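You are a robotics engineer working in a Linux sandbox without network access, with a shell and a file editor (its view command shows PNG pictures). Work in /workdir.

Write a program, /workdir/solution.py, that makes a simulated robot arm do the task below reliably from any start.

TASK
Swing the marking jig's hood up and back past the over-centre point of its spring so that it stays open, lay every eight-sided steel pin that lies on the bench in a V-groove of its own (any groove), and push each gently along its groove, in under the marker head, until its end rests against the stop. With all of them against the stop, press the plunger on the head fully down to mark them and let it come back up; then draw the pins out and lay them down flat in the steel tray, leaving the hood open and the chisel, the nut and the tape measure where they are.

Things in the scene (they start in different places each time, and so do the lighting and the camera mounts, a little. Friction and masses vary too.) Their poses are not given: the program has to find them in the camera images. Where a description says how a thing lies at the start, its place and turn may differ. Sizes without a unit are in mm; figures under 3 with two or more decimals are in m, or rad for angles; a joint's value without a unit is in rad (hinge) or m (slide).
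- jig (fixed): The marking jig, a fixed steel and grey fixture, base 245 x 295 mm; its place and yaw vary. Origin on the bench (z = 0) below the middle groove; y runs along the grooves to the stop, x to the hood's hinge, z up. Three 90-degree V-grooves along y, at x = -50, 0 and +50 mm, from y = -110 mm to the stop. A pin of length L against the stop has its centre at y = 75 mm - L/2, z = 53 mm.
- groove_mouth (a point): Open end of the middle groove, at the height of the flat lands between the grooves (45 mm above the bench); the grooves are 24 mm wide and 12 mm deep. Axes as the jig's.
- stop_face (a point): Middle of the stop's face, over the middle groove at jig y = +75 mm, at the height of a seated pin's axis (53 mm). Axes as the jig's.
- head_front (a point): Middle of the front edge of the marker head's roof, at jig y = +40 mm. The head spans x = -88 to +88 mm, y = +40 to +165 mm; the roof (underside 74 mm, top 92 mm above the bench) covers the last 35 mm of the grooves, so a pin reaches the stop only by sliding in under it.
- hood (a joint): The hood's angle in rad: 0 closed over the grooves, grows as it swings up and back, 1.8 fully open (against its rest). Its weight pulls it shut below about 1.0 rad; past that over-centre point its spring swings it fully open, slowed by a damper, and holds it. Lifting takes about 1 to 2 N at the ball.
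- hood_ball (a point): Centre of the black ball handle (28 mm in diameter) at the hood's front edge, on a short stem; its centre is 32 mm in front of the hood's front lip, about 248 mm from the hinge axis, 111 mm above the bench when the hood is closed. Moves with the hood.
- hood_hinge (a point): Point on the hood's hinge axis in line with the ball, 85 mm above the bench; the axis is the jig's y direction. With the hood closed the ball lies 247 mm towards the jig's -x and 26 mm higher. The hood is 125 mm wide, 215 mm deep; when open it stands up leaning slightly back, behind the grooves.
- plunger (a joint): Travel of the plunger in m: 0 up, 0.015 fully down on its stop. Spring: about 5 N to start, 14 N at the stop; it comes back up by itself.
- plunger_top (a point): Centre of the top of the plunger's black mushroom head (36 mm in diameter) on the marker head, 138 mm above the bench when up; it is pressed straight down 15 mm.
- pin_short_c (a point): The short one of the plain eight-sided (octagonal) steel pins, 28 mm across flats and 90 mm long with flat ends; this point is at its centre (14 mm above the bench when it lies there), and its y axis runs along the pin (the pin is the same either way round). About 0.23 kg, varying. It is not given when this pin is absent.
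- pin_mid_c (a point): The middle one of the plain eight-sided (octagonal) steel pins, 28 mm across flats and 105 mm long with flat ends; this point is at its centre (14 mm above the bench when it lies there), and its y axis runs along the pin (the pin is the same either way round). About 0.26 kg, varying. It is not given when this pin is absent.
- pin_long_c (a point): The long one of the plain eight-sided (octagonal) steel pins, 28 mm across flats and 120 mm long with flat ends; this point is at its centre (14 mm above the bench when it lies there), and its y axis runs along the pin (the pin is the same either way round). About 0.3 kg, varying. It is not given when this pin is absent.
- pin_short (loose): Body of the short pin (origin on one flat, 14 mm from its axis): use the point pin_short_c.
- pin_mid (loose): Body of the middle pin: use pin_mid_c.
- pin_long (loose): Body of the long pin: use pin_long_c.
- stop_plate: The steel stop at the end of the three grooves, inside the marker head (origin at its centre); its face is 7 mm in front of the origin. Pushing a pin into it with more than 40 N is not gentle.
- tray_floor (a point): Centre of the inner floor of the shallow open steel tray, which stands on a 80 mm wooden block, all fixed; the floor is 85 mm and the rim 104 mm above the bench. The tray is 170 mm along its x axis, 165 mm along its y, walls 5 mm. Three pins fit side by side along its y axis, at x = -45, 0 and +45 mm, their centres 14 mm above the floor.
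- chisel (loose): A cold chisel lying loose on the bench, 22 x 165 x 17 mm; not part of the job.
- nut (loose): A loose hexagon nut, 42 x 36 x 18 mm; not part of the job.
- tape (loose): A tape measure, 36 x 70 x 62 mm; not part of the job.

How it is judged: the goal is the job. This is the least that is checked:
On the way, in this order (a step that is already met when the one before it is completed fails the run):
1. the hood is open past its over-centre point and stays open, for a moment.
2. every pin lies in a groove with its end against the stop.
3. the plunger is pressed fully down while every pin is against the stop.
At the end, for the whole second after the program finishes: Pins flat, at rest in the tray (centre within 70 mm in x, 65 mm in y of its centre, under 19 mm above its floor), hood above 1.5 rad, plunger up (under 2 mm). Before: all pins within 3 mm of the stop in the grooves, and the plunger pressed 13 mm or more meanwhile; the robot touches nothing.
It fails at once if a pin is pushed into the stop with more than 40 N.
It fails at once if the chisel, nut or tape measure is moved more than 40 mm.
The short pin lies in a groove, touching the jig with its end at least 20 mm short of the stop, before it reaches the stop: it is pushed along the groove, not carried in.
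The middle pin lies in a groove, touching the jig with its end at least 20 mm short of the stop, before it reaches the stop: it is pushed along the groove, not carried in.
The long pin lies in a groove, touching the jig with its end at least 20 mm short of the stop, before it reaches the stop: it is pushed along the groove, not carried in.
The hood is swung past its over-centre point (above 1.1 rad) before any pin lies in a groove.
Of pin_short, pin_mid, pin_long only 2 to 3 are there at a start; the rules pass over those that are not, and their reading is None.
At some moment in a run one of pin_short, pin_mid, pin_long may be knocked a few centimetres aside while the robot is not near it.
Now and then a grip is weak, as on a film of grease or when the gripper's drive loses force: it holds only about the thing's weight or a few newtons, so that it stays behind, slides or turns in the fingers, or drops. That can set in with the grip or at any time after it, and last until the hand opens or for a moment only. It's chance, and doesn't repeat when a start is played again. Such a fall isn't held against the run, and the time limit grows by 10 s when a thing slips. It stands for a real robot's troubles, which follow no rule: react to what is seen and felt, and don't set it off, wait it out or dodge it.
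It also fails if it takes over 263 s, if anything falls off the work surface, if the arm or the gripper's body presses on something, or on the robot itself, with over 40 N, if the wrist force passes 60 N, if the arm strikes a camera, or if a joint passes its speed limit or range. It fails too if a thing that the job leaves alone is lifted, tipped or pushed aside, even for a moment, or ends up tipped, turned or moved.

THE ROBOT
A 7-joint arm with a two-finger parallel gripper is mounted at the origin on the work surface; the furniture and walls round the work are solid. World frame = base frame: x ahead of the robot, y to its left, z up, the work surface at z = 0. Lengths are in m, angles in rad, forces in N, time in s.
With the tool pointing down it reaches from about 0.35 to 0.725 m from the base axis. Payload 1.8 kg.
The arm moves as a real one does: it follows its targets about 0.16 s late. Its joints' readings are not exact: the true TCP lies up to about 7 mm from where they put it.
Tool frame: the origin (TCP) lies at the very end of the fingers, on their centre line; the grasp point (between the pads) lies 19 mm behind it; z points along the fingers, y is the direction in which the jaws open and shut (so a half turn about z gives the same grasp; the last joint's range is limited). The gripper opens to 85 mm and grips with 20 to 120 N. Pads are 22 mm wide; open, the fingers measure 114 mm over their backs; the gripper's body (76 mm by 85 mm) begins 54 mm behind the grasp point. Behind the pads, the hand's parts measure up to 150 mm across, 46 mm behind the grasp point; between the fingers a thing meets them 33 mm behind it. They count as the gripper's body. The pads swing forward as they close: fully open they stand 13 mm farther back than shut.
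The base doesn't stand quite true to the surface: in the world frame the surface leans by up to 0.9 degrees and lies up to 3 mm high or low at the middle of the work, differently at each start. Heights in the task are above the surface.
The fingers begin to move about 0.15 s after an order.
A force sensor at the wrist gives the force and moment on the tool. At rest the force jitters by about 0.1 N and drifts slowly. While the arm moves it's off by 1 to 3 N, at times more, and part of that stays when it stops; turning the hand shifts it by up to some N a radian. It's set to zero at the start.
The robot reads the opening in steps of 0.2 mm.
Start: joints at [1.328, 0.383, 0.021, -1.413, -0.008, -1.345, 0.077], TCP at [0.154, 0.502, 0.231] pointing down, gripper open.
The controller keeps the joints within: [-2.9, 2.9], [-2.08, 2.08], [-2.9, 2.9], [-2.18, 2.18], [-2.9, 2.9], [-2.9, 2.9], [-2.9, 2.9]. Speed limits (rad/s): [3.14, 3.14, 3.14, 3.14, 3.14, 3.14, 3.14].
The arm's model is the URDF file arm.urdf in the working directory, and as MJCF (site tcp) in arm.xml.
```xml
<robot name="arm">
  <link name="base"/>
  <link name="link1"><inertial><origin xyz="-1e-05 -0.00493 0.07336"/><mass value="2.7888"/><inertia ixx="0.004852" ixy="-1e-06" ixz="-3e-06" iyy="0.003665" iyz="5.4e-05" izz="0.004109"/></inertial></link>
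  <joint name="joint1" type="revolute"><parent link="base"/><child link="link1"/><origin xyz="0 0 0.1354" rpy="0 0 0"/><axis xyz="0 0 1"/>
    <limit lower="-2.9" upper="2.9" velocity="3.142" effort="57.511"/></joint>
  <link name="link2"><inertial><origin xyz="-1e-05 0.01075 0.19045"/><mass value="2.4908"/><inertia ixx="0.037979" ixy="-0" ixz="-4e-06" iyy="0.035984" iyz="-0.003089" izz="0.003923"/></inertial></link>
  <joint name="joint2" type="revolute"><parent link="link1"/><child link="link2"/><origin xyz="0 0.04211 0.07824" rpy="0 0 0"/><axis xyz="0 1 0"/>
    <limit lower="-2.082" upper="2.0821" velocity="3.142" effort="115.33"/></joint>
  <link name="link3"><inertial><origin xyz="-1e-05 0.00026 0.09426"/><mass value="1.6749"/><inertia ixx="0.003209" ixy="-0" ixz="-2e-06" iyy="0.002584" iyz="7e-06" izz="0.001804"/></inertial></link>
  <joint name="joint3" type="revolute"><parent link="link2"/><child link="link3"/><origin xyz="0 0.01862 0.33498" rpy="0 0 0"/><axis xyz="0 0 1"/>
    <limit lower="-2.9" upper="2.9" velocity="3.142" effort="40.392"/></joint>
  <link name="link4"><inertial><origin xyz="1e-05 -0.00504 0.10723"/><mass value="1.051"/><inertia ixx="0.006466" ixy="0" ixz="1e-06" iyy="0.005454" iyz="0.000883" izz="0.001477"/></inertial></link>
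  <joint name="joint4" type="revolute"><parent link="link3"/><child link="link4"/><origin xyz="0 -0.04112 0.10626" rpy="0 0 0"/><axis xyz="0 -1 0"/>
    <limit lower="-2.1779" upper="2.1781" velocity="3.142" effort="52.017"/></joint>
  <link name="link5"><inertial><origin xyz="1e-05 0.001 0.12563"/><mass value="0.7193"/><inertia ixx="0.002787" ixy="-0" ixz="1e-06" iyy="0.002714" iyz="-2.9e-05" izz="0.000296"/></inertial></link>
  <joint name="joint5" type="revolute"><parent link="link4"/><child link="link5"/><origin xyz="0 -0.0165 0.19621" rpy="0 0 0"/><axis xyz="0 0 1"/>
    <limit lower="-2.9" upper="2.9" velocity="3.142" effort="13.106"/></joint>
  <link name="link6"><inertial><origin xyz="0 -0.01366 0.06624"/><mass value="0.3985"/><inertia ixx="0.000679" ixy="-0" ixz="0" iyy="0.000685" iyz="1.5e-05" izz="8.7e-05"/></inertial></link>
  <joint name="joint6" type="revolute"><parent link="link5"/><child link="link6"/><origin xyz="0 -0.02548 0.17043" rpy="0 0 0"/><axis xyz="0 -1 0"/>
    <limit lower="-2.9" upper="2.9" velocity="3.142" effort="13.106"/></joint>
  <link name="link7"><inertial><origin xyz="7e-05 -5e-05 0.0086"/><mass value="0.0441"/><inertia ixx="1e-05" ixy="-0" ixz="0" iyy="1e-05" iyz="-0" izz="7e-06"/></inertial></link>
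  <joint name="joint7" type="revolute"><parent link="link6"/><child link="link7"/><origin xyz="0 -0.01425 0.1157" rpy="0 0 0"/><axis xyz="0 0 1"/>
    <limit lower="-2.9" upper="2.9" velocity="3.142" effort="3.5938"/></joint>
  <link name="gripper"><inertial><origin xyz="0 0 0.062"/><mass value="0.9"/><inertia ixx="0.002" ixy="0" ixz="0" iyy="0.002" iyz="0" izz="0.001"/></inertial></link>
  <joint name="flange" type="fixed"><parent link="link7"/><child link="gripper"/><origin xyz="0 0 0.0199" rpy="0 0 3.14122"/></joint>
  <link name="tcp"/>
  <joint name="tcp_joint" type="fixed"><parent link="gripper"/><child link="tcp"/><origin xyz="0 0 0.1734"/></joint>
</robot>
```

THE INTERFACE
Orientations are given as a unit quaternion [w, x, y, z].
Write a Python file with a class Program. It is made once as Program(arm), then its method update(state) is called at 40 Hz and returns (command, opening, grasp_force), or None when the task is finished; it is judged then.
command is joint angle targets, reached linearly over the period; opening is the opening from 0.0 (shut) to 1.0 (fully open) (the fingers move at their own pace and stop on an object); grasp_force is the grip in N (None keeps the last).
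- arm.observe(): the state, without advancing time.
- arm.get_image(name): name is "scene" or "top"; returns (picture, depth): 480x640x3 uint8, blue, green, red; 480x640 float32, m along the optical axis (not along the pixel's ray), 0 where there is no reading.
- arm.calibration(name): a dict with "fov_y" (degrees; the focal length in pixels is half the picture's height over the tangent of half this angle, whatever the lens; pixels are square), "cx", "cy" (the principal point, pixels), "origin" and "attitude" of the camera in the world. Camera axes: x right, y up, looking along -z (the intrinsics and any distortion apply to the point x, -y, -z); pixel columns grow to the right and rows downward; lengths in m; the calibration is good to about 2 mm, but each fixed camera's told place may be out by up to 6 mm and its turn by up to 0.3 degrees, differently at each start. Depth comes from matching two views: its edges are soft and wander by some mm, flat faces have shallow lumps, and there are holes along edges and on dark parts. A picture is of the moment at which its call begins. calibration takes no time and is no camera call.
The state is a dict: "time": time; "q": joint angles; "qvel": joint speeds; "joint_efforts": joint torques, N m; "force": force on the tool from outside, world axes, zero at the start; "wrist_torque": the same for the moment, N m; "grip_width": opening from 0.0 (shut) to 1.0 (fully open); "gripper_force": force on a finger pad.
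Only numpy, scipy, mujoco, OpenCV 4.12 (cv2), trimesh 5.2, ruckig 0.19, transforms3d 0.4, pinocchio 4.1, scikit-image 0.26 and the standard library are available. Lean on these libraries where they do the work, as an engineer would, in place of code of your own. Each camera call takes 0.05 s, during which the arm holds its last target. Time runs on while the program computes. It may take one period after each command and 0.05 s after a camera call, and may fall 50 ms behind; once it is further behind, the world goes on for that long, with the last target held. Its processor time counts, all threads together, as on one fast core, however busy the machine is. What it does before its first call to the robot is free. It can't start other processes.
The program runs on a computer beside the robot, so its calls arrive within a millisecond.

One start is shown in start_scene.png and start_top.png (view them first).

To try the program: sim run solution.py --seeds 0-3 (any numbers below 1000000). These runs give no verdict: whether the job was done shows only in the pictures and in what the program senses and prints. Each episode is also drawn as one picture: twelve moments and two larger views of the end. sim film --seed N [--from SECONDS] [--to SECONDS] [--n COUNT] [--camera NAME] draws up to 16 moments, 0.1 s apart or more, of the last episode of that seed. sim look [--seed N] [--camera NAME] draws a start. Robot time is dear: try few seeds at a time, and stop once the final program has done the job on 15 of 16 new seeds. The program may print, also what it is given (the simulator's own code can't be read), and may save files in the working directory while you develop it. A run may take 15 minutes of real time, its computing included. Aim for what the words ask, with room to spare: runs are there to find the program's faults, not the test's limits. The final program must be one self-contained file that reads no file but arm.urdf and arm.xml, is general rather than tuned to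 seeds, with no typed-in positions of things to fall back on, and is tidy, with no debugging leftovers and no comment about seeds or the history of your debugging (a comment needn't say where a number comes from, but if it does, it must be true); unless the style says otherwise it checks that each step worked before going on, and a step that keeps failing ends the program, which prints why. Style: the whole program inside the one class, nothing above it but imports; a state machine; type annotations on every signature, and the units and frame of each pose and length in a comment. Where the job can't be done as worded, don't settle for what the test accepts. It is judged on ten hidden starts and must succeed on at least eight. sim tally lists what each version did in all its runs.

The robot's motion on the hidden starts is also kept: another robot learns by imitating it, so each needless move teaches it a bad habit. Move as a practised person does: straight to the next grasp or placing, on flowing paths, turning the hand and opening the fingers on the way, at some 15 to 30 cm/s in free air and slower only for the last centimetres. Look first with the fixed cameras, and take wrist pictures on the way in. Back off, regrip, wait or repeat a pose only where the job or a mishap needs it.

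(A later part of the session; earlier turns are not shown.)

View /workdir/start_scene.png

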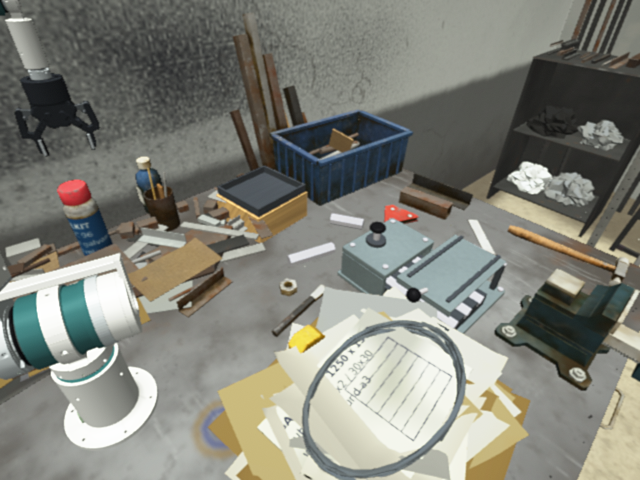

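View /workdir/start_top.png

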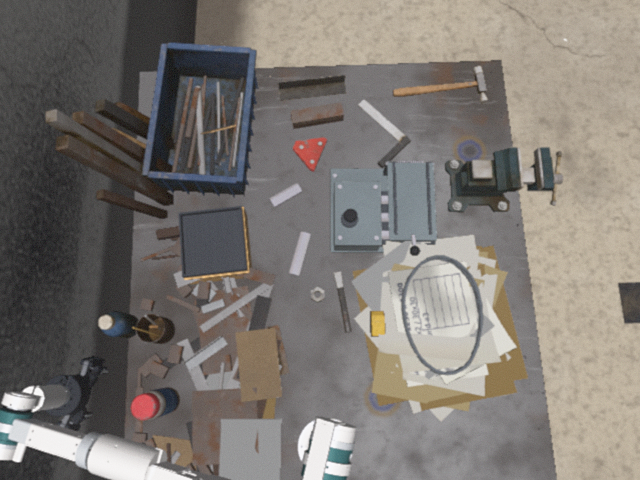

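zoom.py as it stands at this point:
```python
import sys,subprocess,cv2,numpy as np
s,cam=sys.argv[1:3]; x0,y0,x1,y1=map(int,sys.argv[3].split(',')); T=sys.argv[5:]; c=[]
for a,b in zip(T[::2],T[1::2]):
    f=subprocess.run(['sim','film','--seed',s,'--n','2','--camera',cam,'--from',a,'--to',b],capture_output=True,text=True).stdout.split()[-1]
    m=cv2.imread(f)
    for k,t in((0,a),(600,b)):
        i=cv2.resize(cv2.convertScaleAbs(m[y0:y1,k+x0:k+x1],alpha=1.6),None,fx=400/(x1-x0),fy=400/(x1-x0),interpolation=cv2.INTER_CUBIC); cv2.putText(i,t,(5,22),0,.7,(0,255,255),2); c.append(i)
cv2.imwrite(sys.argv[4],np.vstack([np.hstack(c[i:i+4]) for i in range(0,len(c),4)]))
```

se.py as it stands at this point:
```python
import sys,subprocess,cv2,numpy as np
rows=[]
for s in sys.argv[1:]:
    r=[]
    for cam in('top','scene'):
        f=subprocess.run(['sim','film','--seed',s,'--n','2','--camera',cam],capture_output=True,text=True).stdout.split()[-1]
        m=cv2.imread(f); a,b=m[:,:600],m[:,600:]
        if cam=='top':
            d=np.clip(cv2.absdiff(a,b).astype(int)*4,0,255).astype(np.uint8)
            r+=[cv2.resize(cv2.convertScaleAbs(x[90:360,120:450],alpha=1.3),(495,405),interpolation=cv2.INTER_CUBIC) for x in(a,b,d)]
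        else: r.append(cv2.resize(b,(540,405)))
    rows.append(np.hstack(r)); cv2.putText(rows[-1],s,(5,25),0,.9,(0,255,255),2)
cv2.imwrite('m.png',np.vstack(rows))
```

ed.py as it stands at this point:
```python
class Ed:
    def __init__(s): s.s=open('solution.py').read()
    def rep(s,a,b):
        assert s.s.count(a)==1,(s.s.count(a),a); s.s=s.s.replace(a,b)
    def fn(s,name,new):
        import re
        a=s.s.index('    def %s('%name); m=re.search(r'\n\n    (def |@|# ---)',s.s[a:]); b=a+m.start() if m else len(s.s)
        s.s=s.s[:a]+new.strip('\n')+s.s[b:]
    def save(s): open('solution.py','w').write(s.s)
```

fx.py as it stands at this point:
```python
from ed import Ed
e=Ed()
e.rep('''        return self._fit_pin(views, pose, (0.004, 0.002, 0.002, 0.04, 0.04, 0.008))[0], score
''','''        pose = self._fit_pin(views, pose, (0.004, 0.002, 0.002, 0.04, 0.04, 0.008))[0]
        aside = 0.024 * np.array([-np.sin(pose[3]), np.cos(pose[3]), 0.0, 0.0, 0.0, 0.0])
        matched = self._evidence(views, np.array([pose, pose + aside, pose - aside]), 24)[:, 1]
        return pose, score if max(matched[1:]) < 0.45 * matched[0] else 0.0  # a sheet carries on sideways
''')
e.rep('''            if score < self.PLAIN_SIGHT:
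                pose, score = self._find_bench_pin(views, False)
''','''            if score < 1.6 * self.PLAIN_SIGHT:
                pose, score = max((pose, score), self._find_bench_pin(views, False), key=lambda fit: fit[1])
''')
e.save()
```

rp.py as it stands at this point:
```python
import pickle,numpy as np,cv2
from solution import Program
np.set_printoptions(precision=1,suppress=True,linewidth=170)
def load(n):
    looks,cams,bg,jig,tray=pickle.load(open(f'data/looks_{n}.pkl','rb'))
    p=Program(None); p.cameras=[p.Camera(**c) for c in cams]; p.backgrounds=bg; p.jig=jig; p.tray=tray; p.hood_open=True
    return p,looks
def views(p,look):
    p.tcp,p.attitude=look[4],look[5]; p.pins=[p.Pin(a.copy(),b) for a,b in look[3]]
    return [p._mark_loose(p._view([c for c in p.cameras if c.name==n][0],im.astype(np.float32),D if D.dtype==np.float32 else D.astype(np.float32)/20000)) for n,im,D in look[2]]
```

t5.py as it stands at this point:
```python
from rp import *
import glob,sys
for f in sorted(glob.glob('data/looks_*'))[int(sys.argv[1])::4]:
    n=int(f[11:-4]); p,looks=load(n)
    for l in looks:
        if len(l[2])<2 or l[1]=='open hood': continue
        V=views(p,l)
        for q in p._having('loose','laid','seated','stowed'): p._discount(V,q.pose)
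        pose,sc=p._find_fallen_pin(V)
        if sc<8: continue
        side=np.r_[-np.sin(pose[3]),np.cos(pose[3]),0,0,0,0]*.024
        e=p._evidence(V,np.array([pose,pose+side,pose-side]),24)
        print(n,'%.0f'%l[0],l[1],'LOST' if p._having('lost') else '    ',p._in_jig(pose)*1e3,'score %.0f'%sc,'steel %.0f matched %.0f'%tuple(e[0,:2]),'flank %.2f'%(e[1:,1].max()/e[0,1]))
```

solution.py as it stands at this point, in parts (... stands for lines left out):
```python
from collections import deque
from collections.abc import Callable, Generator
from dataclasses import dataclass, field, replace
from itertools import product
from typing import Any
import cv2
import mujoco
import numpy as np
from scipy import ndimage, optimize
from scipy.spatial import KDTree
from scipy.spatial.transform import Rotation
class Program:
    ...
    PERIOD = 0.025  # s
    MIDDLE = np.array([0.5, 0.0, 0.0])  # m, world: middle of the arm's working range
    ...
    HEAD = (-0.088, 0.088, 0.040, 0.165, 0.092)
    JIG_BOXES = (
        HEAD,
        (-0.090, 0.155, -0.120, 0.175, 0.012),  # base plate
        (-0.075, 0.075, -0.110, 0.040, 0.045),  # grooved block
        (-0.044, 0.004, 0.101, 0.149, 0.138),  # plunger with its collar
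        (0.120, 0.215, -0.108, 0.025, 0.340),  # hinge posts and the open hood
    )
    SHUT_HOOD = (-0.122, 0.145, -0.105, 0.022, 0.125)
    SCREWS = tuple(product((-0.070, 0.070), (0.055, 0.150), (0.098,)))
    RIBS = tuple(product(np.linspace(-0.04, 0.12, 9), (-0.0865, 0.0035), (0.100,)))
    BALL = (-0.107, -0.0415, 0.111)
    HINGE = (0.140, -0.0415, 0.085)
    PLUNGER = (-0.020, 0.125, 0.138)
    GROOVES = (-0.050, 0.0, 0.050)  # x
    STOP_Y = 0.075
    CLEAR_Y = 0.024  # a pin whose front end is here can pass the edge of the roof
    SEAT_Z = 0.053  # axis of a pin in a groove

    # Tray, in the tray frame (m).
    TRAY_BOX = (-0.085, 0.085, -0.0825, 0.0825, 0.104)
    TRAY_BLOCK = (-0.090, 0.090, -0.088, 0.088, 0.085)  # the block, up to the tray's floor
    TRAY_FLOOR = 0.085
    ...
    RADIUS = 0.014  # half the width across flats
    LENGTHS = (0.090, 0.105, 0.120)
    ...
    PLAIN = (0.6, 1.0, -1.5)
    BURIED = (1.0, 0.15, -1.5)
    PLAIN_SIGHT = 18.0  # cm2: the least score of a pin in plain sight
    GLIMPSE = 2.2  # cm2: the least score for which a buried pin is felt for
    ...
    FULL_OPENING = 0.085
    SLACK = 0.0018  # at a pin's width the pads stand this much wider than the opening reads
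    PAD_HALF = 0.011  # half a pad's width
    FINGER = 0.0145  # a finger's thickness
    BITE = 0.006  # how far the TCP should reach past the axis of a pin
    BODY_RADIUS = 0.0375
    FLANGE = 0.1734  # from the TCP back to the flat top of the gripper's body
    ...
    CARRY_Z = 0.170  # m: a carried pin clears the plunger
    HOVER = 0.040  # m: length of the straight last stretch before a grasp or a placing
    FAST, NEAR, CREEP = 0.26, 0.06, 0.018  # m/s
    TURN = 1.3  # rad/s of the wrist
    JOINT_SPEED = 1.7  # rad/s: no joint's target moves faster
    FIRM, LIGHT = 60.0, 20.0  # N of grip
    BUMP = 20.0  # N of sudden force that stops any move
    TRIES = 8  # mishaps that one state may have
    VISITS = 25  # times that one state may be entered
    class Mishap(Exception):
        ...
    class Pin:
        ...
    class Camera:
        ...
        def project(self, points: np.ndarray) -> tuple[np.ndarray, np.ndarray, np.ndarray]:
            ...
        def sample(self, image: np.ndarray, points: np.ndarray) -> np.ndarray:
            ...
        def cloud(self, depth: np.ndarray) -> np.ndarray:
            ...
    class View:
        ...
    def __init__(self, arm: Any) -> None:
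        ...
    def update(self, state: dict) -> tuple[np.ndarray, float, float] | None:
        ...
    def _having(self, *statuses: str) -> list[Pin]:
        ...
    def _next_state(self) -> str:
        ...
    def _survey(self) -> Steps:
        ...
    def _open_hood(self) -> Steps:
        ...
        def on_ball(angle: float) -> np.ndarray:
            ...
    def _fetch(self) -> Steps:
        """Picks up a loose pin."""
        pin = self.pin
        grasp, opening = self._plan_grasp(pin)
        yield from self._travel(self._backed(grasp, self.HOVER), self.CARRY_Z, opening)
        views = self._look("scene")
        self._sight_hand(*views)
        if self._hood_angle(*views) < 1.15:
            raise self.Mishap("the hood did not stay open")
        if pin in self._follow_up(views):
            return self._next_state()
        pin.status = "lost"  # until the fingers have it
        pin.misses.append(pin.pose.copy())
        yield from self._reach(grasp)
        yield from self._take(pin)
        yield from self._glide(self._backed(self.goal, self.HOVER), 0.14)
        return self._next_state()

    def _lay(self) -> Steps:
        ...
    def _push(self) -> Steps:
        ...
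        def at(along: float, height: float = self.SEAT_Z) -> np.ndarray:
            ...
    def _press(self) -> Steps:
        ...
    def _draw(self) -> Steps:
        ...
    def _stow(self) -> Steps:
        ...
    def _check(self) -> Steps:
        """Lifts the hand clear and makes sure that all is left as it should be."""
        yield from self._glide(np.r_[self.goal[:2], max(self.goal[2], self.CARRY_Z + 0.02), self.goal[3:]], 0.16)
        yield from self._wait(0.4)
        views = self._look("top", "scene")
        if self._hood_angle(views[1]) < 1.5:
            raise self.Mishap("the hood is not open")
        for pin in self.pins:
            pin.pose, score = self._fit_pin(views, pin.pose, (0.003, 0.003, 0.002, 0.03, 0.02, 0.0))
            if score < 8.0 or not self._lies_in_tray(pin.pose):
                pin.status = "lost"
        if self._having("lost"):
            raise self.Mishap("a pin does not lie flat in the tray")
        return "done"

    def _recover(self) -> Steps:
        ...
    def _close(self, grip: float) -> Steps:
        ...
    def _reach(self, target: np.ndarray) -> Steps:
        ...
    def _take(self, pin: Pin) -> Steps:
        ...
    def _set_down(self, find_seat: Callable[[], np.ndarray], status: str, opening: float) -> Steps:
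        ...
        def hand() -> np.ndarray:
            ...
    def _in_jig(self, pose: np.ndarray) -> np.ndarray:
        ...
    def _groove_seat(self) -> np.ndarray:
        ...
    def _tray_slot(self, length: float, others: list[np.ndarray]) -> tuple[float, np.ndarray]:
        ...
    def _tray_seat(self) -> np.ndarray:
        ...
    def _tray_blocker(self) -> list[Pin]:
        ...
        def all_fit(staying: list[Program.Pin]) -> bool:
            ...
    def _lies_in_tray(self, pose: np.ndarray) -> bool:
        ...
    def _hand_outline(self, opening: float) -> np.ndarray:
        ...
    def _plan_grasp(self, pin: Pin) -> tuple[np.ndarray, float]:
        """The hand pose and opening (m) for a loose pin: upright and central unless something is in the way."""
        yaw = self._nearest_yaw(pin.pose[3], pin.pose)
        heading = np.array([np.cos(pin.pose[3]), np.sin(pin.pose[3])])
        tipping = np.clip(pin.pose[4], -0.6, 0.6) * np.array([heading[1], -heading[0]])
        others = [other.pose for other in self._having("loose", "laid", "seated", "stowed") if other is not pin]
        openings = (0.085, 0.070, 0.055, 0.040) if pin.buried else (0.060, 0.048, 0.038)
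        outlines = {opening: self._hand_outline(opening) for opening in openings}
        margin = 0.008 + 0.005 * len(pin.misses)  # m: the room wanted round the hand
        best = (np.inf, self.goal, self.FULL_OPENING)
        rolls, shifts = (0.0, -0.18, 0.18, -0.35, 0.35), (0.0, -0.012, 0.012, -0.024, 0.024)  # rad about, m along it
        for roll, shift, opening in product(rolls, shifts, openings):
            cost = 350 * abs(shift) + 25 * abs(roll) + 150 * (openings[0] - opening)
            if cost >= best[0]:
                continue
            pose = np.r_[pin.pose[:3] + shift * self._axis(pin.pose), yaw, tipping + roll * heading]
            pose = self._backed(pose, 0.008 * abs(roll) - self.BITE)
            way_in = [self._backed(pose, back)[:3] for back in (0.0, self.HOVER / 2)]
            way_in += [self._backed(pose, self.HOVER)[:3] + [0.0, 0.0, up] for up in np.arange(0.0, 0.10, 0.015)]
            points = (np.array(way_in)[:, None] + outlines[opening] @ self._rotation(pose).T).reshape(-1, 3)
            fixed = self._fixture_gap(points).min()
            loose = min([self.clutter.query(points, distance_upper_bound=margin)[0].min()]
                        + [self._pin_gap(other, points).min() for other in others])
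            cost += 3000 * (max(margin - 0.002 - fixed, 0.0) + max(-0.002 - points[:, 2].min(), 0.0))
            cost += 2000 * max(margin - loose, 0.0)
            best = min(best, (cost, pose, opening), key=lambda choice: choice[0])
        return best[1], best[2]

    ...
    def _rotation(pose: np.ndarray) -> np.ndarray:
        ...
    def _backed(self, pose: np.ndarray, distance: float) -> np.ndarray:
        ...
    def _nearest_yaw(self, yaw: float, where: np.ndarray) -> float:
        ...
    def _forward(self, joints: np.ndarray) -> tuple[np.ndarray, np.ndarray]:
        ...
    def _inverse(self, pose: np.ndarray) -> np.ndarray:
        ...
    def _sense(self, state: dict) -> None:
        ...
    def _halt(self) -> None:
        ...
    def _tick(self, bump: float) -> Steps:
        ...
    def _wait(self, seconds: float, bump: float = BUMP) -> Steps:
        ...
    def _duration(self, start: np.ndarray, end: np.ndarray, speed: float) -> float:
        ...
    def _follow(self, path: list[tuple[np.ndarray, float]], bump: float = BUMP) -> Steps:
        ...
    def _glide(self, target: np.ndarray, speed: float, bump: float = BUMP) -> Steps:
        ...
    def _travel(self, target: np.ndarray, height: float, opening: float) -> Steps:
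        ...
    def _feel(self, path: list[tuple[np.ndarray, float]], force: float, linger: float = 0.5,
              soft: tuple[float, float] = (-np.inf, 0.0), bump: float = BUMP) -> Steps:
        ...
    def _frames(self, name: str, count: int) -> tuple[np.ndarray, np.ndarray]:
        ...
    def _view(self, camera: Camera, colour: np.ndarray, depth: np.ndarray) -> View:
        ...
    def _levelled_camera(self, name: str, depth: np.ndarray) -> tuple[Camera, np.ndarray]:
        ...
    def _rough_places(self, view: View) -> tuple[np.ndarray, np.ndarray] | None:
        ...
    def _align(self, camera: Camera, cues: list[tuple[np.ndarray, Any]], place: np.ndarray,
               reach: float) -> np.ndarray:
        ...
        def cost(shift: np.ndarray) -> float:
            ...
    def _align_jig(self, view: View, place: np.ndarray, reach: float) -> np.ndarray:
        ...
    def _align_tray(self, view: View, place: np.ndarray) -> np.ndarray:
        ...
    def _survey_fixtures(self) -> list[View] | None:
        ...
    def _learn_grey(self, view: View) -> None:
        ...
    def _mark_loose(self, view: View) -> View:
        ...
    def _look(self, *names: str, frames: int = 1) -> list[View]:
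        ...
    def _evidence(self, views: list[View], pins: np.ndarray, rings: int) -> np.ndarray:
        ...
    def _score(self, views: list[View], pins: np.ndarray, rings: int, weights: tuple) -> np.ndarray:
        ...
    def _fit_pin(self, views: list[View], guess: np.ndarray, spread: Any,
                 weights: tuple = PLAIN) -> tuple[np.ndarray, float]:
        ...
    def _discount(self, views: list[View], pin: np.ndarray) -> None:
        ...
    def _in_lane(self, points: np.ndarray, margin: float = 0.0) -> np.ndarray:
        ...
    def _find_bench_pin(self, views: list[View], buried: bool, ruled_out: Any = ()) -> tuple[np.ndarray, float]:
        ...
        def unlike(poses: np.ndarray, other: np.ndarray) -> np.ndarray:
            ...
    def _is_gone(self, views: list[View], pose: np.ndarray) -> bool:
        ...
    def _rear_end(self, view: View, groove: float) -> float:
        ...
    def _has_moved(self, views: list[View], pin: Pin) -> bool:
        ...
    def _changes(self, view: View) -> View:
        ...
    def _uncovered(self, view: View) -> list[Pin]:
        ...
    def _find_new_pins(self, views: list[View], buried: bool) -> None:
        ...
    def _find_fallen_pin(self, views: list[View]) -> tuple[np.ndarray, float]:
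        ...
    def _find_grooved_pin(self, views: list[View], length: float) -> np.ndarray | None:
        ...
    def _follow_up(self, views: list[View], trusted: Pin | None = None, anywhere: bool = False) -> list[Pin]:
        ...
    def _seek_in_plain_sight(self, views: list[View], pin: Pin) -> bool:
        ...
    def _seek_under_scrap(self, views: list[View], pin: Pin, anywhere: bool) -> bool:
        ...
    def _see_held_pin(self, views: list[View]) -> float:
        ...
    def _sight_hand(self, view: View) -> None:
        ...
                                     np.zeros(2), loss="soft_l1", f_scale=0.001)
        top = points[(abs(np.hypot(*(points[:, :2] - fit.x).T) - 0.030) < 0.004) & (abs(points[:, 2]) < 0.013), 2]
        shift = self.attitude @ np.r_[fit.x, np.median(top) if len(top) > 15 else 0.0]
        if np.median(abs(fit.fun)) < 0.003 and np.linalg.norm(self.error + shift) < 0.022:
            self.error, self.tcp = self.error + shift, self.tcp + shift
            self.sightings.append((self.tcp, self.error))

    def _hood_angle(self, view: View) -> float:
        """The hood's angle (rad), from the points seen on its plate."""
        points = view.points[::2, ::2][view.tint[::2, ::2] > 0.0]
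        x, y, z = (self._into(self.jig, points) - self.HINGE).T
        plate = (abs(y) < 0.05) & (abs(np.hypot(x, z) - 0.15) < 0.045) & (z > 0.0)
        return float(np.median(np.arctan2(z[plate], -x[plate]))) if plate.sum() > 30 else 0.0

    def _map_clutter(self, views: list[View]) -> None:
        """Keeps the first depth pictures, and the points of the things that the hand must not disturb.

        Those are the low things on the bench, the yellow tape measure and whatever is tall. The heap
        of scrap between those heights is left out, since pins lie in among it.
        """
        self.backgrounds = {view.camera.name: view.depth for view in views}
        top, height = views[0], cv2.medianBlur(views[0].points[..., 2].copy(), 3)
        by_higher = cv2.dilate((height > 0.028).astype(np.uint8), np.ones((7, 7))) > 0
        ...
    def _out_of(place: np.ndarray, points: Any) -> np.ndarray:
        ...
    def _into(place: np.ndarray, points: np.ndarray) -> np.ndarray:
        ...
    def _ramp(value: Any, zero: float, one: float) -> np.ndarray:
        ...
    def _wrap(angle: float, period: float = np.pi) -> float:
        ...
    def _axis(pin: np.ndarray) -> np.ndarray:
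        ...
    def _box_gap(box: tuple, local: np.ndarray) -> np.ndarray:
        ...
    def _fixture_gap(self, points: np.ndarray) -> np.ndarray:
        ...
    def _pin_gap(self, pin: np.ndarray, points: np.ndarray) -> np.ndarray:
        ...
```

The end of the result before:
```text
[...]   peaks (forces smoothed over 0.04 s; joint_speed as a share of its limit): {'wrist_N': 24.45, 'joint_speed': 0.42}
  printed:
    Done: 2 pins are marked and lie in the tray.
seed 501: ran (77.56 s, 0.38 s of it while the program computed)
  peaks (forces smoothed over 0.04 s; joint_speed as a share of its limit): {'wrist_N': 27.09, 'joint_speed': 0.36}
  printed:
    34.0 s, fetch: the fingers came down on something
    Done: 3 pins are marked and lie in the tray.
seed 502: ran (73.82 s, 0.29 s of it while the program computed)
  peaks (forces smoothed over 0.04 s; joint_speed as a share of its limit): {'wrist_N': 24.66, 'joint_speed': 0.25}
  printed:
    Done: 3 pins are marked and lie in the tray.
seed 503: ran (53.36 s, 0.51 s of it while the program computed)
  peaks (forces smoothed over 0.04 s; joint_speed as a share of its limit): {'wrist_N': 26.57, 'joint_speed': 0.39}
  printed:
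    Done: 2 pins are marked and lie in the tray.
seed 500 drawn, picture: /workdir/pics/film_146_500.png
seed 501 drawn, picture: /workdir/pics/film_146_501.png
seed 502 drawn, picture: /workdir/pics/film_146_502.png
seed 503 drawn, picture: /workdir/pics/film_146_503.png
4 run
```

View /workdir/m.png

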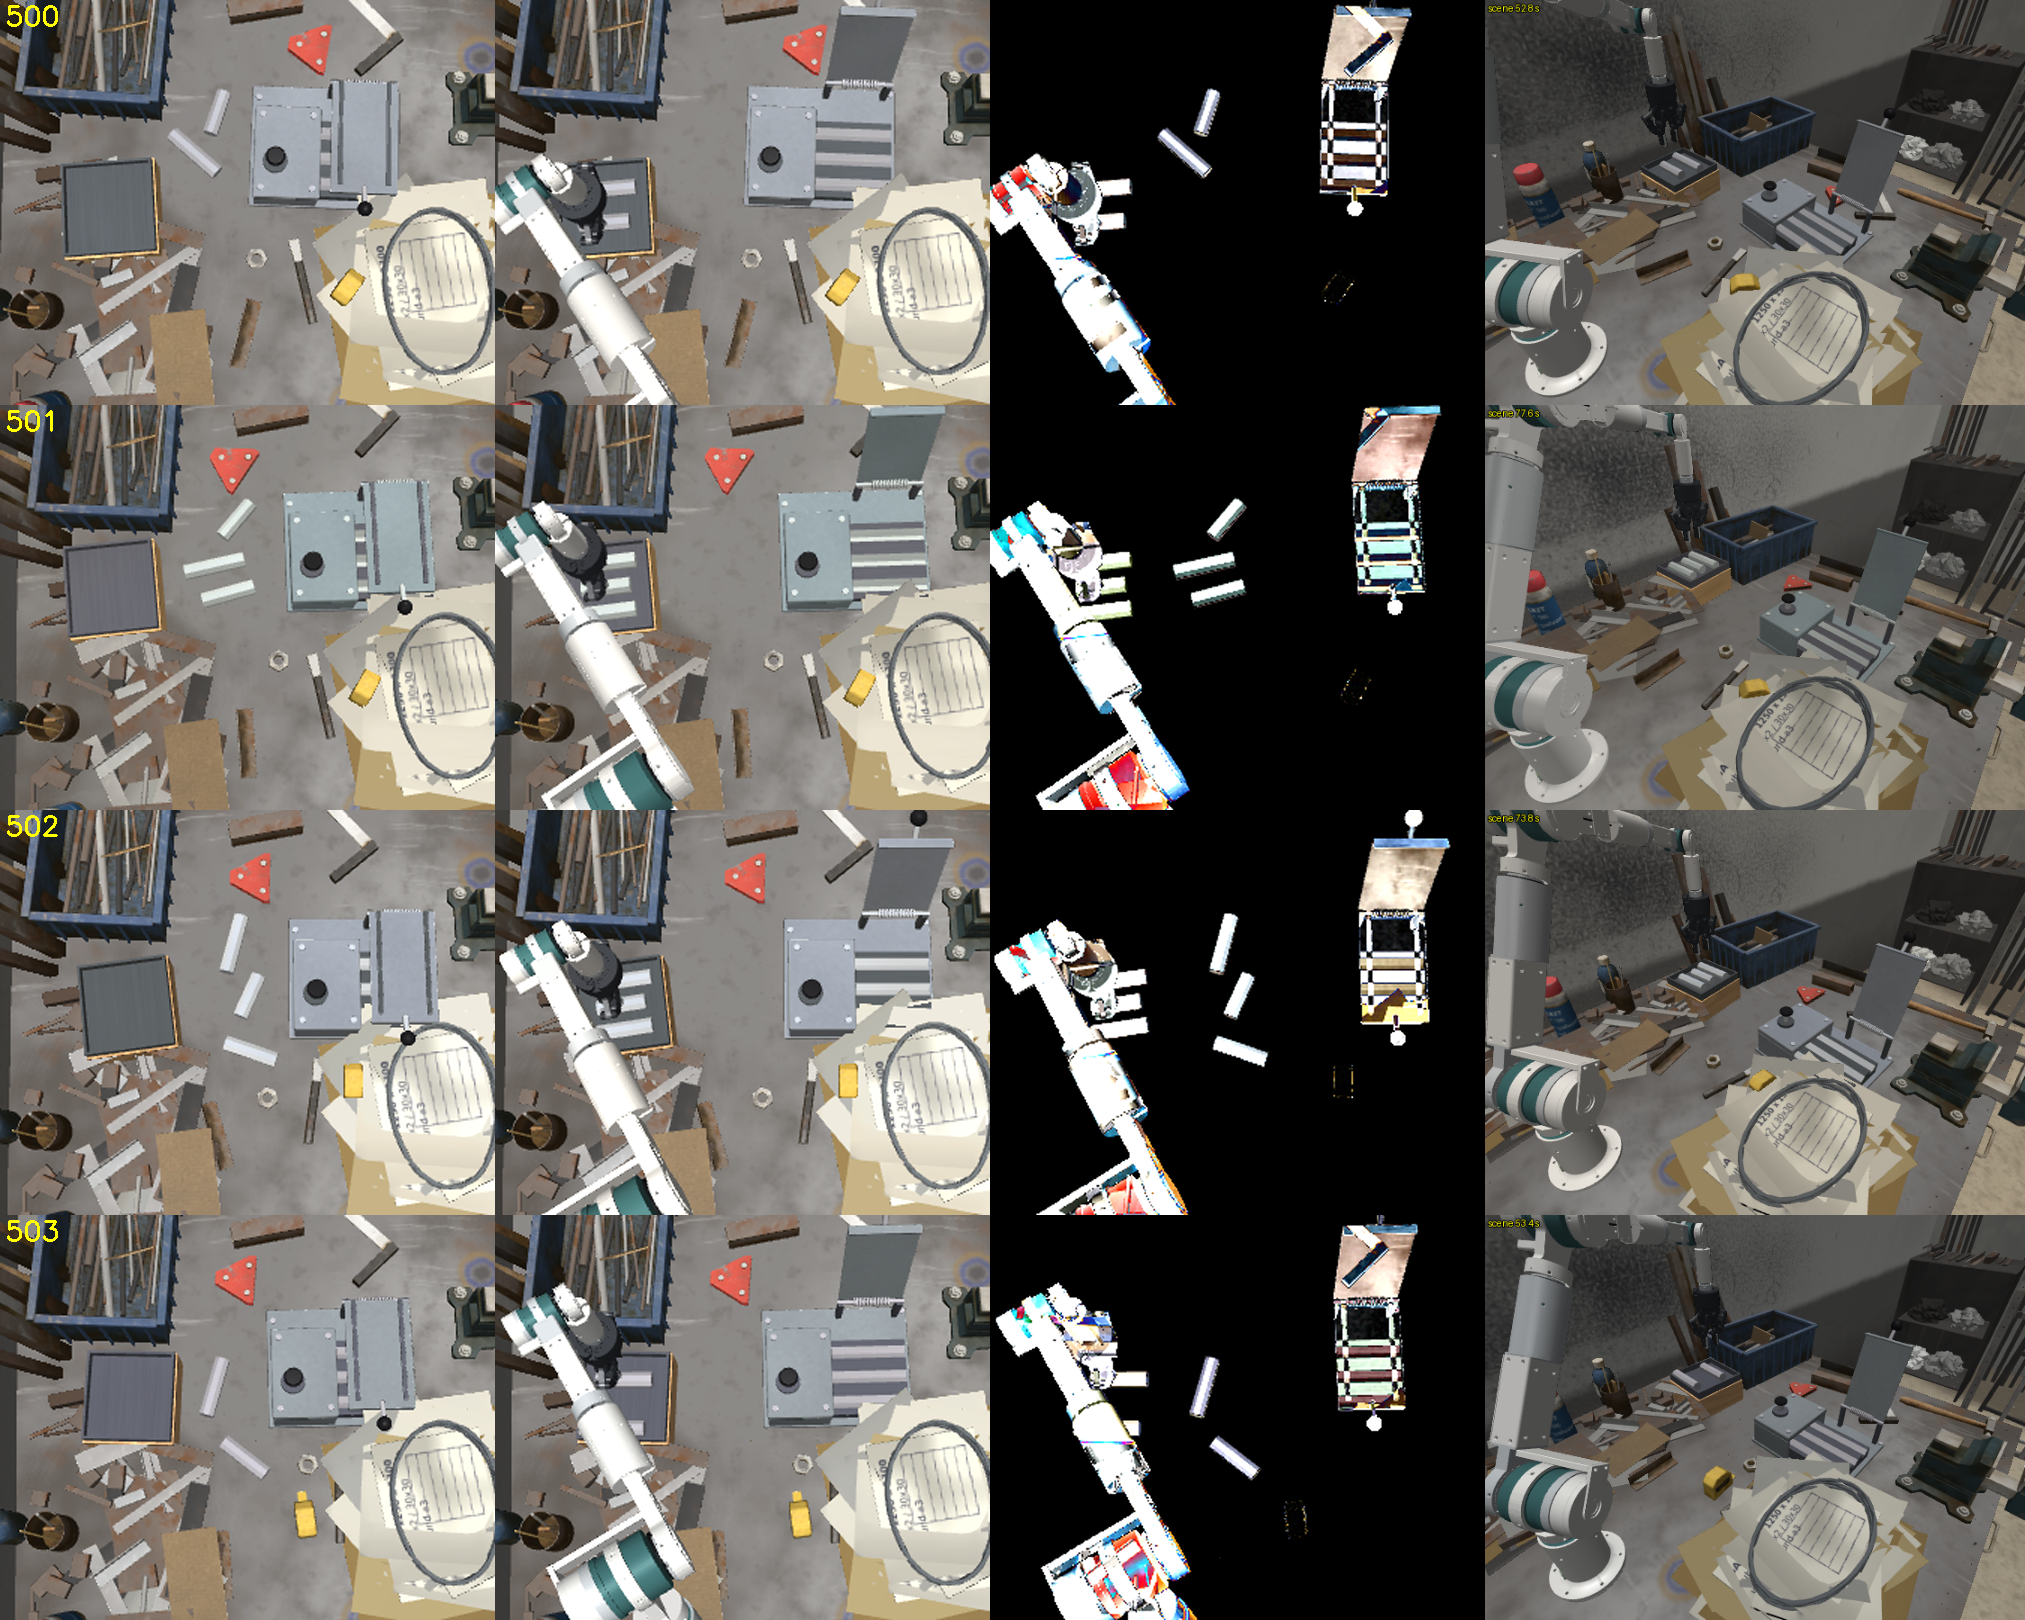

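```bash
cd /workdir && python zoom.py 501 scene 210,90,370,270 m1.png 0 30 33 33.5 33.9 35 36.8 37.6; sim run solution.py --seeds 504-507 && python se.py 504 505 506 507
```

View /workdir/m1.png

View /workdir/m.png

```text
seed 504: ran (74.78 s, 0.33 s of it while the program computed)
  peaks (forces smoothed over 0.04 s; joint_speed as a share of its limit): {'wrist_N': 27.47, 'joint_speed': 0.46}
  printed:
    Done: 3 pins are marked and lie in the tray.
seed 505: ran (65.41 s, 1.46 s of it while the program computed)
  peaks (forces smoothed over 0.04 s; joint_speed as a share of its limit): {'wrist_N': 6.27, 'joint_speed': 0.43}
  printed:
    10.7 s, fetch: the hood did not stay open
    24.4 s, fetch: the hood did not stay open
    32.9 s, recover: a pin is nowhere to be seen
    41.5 s, open hood: missed the hood's ball
    44.8 s, open hood: missed the hood's ball
    48.0 s, open hood: missed the hood's ball
    51.2 s, open hood: missed the hood's ball
    54.4 s, open hood: missed the hood's ball
    57.7 s, open hood: missed the hood's ball
    60.9 s, open hood: missed the hood's ball
    64.1 s, open hood: missed the hood's ball
    Giving up: 'open hood' keeps failing (missed the hood's ball).
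seed 506: ran (75.2 s, 0.3 s of it while the program computed)
  peaks (forces smoothed over 0.04 s; joint_speed as a share of its limit): {'wrist_N': 24.87, 'joint_speed': 0.43}
  printed:
    Done: 3 pins are marked and lie in the tray.
seed 507: ran (74.56 s, 0.23 s of it while the program computed)
  peaks (forces smoothed over 0.04 s; joint_speed as a share of its limit): {'wrist_N': 26.14, 'joint_speed': 0.43}
  printed:
    Done: 3 pins are marked and lie in the tray.
seed 504 drawn, picture: /workdir/pics/film_150_504.png
seed 505 drawn, picture: /workdir/pics/film_150_505.png
seed 506 drawn, picture: /workdir/pics/film_150_506.png
seed 507 drawn, picture: /workdir/pics/film_150_507.png
4 run
```

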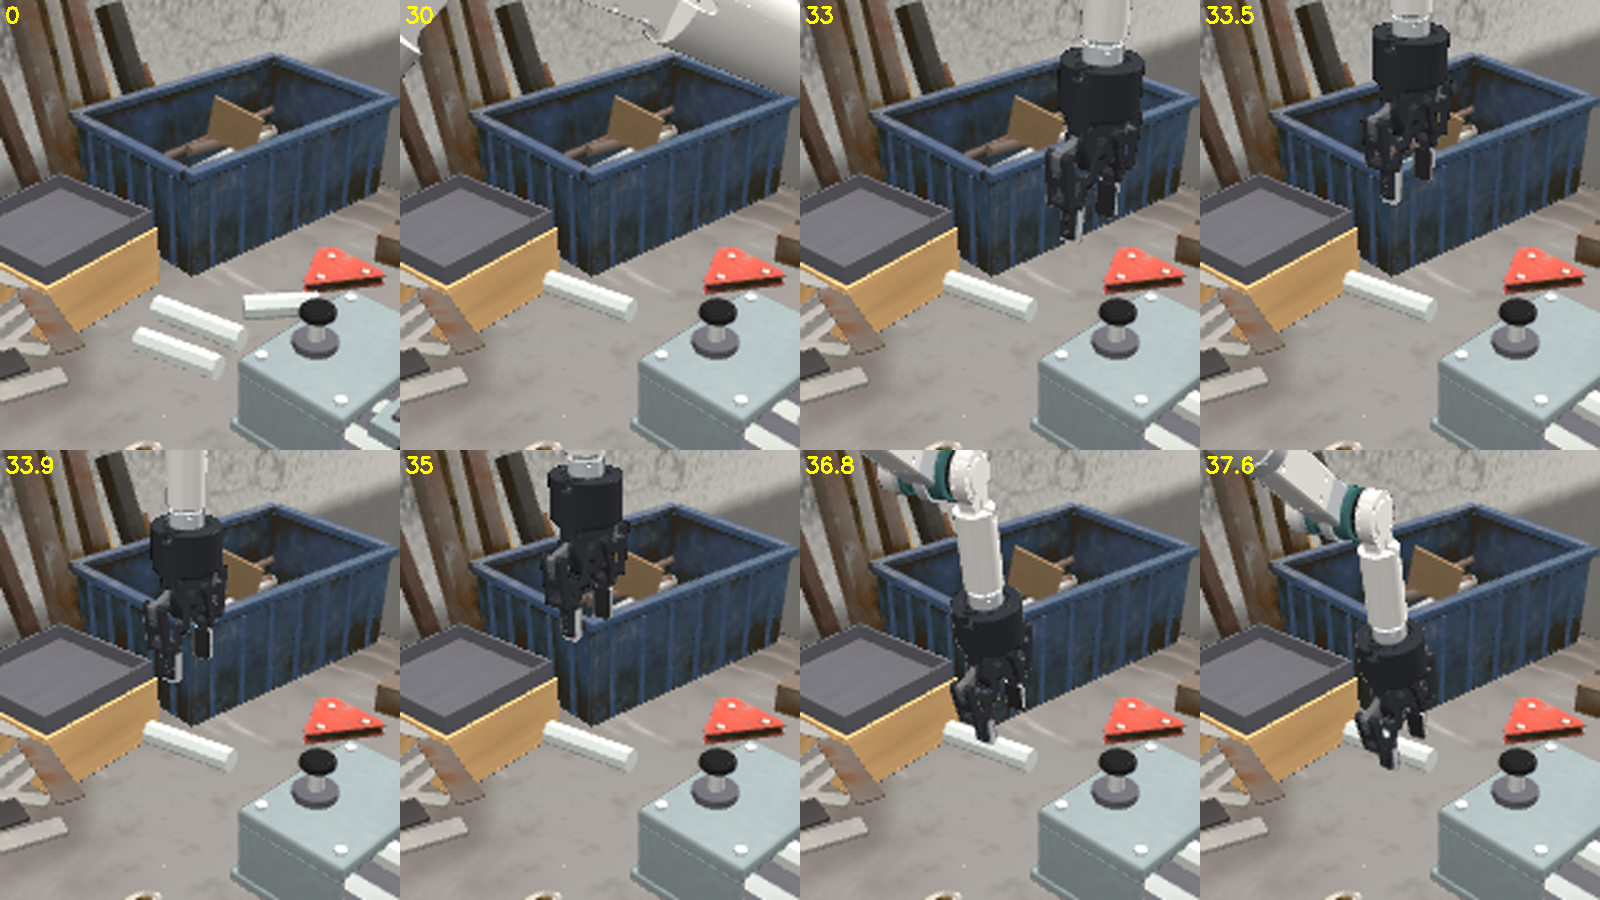

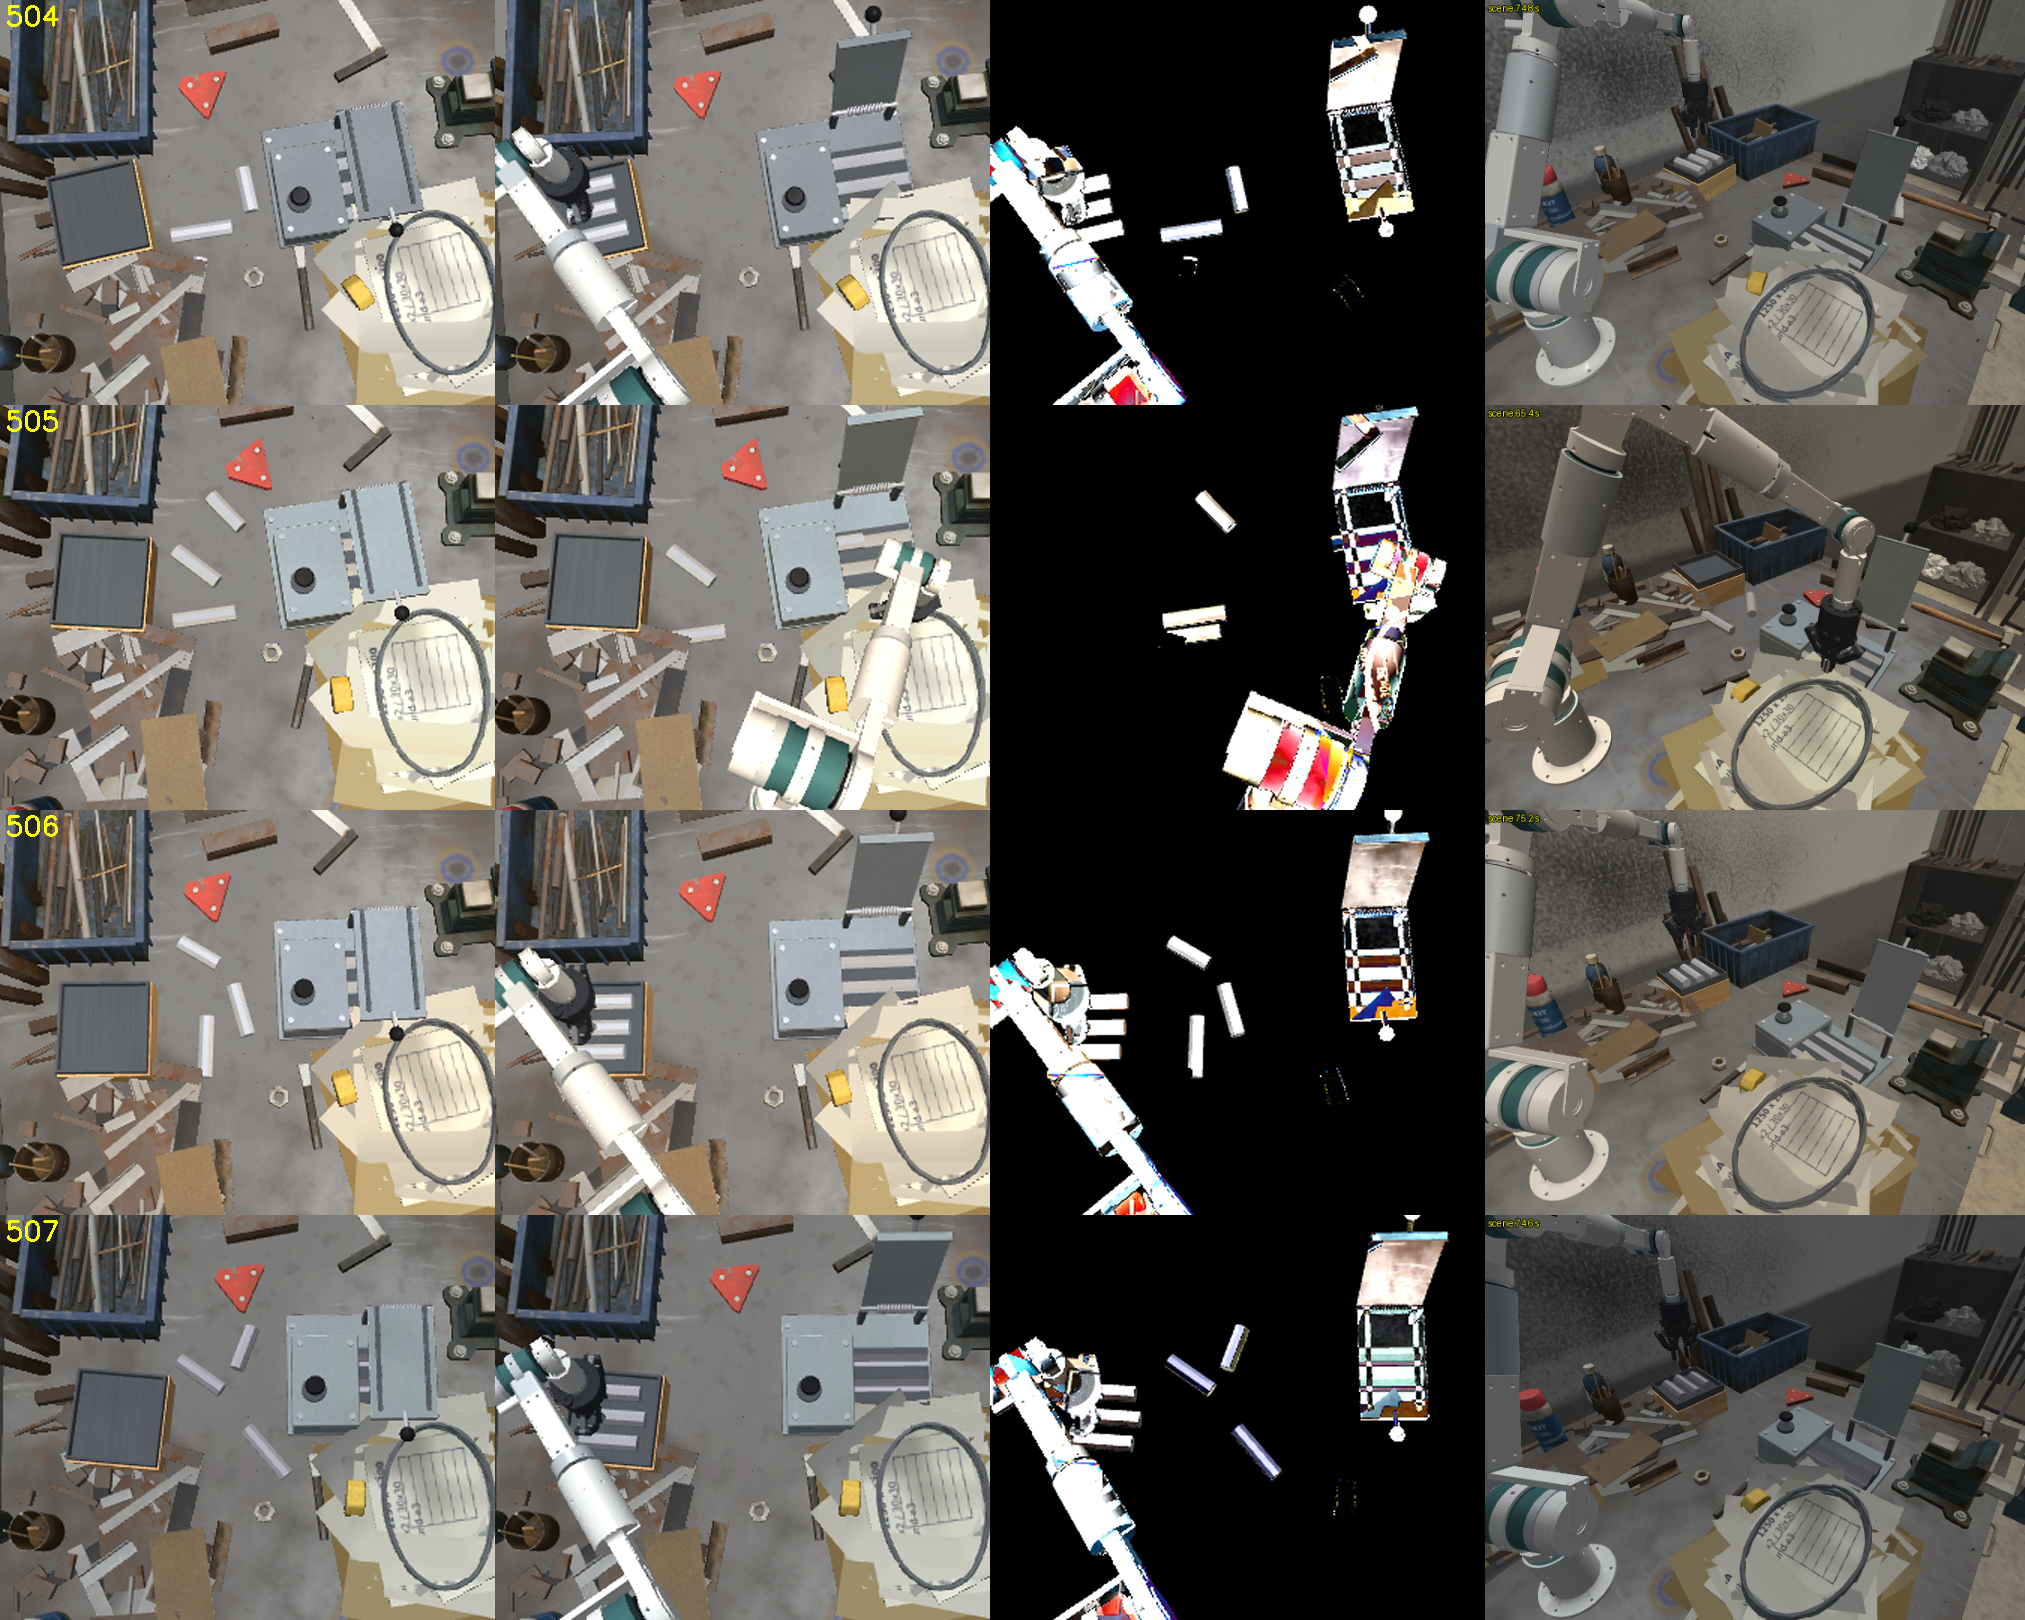

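```bash
cd /workdir && cp solution.py sol_v13.py && cat > fx.py <<'EOF'
from ed import Ed
e=Ed()
e.fn('_hood_angle','''
    def _hood_angle(self, view: View) -> float:
        """The hood's angle (rad), from the points seen on its plate; if the hand hides it, the angle it was left at."""
        points = view.points[::2, ::2].reshape(-1, 3)
        x, y, z = (self._into(self.jig, points) - self.HINGE).T  # m, from the hinge along the jig's axes
        swept = (abs(y) < 0.05) & (abs(np.hypot(x, z) - 0.15) < 0.045) & (z > 0.0)
        in_tool = (points[swept] - self.tcp) @ self.attitude
        on_hand = (abs(in_tool[:, :2]) < [0.055, 0.090]).all(1) & (in_tool[:, 2] < 0.015)
        angles = np.arctan2(z[swept], -x[swept])[~on_hand]
        return float(np.median(angles)) if len(angles) > 30 else self.HOOD_REST * self.hood_open
''')
e.rep('''    PLUNGER = (''','''    HOOD_REST = 1.8  # rad
    PLUNGER = (''')
e.rep('''            loose = min([self.clutter.query(points, distance_upper_bound=margin)[0].min()]
                        + [self._pin_gap(other, points).min() for other in others])
''','''            doubt = 0.006 * (points[:, 2] > 0.06)  # m: the edges of tall things are seen less well
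            loose = min([(self.clutter.query(points, distance_upper_bound=margin + 0.006)[0] - doubt).min()]
                        + [self._pin_gap(other, points).min() for other in others])
''')
e.save()
EOF
python fx.py; awk 'length>120' solution.py; cat > t6.py <<'EOF'
from rp import *
import glob,sys
for f in sorted(glob.glob('data/looks_*')):
    n=int(f[11:-4]); p,looks=load(n); p.HOOD_REST=9
    print(n,' '.join('%s%.2f'%(l[1][0],p._hood_angle(views(p,l)[-1])) for l in looks))
EOF
export OMP_NUM_THREADS=1; python t6.py;  for a in 0 20 40 60; do python off2.py $a $((a+20)) > oe$a.log & done; wait
cat oe0.log oe20.log oe40.log oe60.log| sed 's/ t [0-9 ]*//' > C; diff <(sed 's/solid.*//' B) <(sed 's/solid.*//' C)
```

```text
56054 o0.08 o1.36 f1.83 l1.83 p1.82 f1.83 r1.83 r1.83 f1.83 r1.83 r1.83 f1.83 l1.83 p1.82 p1.83 d1.83 s1.83 r1.83 r1.83 d1.83 r1.83 r1.83 f1.83 s1.82 c1.83
56575 o0.07 o1.35 f1.84 l1.83 p1.84 p1.84 f1.84 l1.84 r1.83 r1.83 p1.83 p1.83 f1.84 l1.84 p1.83 p1.83 p1.83 p1.84 d1.84 s1.83 d1.84 s1.83 d1.84 s1.84 c1.84
56642 o0.08 o1.37 f1.84 l1.84 p1.85 f1.85 l1.84 p1.84 p1.85 d1.85 s1.84 d1.84 s1.84 c1.85
56737 o0.08 o1.36 f1.83 l1.83 p1.83 f1.83 r1.83 r1.83 f1.83 l1.83 p1.82 f1.83 l1.83 p1.83 p1.83 d1.83 s1.83 r1.83 r1.83 d1.83 r1.83 r1.83 f1.83 s1.83 d1.83 s1.83 c1.83
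56887 o0.08 o1.36 f1.83 r1.83 r1.83 f1.83 l1.83 r1.83 r1.82 r1.83 r1.83 r1.83 r1.83 r1.83 r1.83 r1.83 r1.83 r1.83 f1.83 l1.83 p1.83 f1.83 l1.83 l1.82 r1.83 r1.83 r1.83 r1.83
57263 o0.08 o1.37 f1.84 l1.84 p1.84 p1.84 f1.84 l1.84 p1.84 p1.84 p1.84 p1.84 d1.84 s1.84 d1.84 s1.84 c1.84
57281 o0.08 o1.36 f1.83 r1.83 r1.83 f1.83 f1.83 r1.83 r1.83 f1.83 r1.83 r1.83 f1.83 l1.84 p1.83 f1.84 l1.83 p1.83 p1.83 d1.83 s1.83 d1.83 s1.83 r1.83 r1.83 f1.83 s1.83 c1.83
57543 o0.08 o1.35 f1.82 l1.82 p1.82 f1.83 l1.82 p1.82 p1.82 d1.82 s1.82 d1.82 s1.82 c1.82
57869 o0.07 o1.36 f1.83 l1.83 p1.83 f1.83 l1.83 p1.83 f1.83 l1.83 p1.83 p1.83 d1.83 s1.83 d1.83 d1.83 s1.83 r1.83 r1.83 s1.83 d1.83 s1.83 r1.83 r1.83 s1.83 c1.83
58200 o0.08 o1.36 f1.83 l1.83 p1.83 f1.83 l1.83 p1.83 f1.83 l1.83 p1.83 p1.83 d1.83 s1.83 d1.83 s1.83 d1.83 s1.83 c1.83
59240 o0.08 o1.33 f1.83 l1.83 p1.83 f1.83 l1.83 p1.82 p1.83 d1.83 s1.83 d1.82 s1.83 c1.83
15c15
<      [ 615.4  220.2 2449.3]  shift 12 lean 0.18 w 0.048 
---
>      [ 615.4  220.2 2449.3]  shift 24 lean 0.18 w 0.06 
20a21
>      [678.5 154.1 515.6]  shift 24 lean 0.00 w 0.06 
36d36
<      [ 622.5  155.8 2715.2]  shift 0 lean 0.00 w 0.038 
37a38,39
> 31 3 [-1.   4.3 -4.6]vise 17  
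>      [ 693.6  156.7 2931.5]  shift 1 lean 0.35 w 0.048 
38a41
>      [ 702.1  139.5 3138. ]  shift 1 lean 0.18 w 0.048 
41a45,46
> 36 3 [-4.6  1.5 -4. ]vise 35  
>      [ 632.7  161.5 2718. ]  shift 1 lean 0.18 w 0.038 
47a53,54
> 48 3 [ 0.5 -0.3 -3.2]vise 47  
>      [670.8 143.7 578.4]  shift 12 lean 0.00 w 0.06 
78c85
<      [ 611.1  209.9 2155.5]  shift 1 lean 0.18 w 0.038 
---
>      [ 611.1  209.9 2155.5]  shift 1 lean 0.35 w 0.048
```

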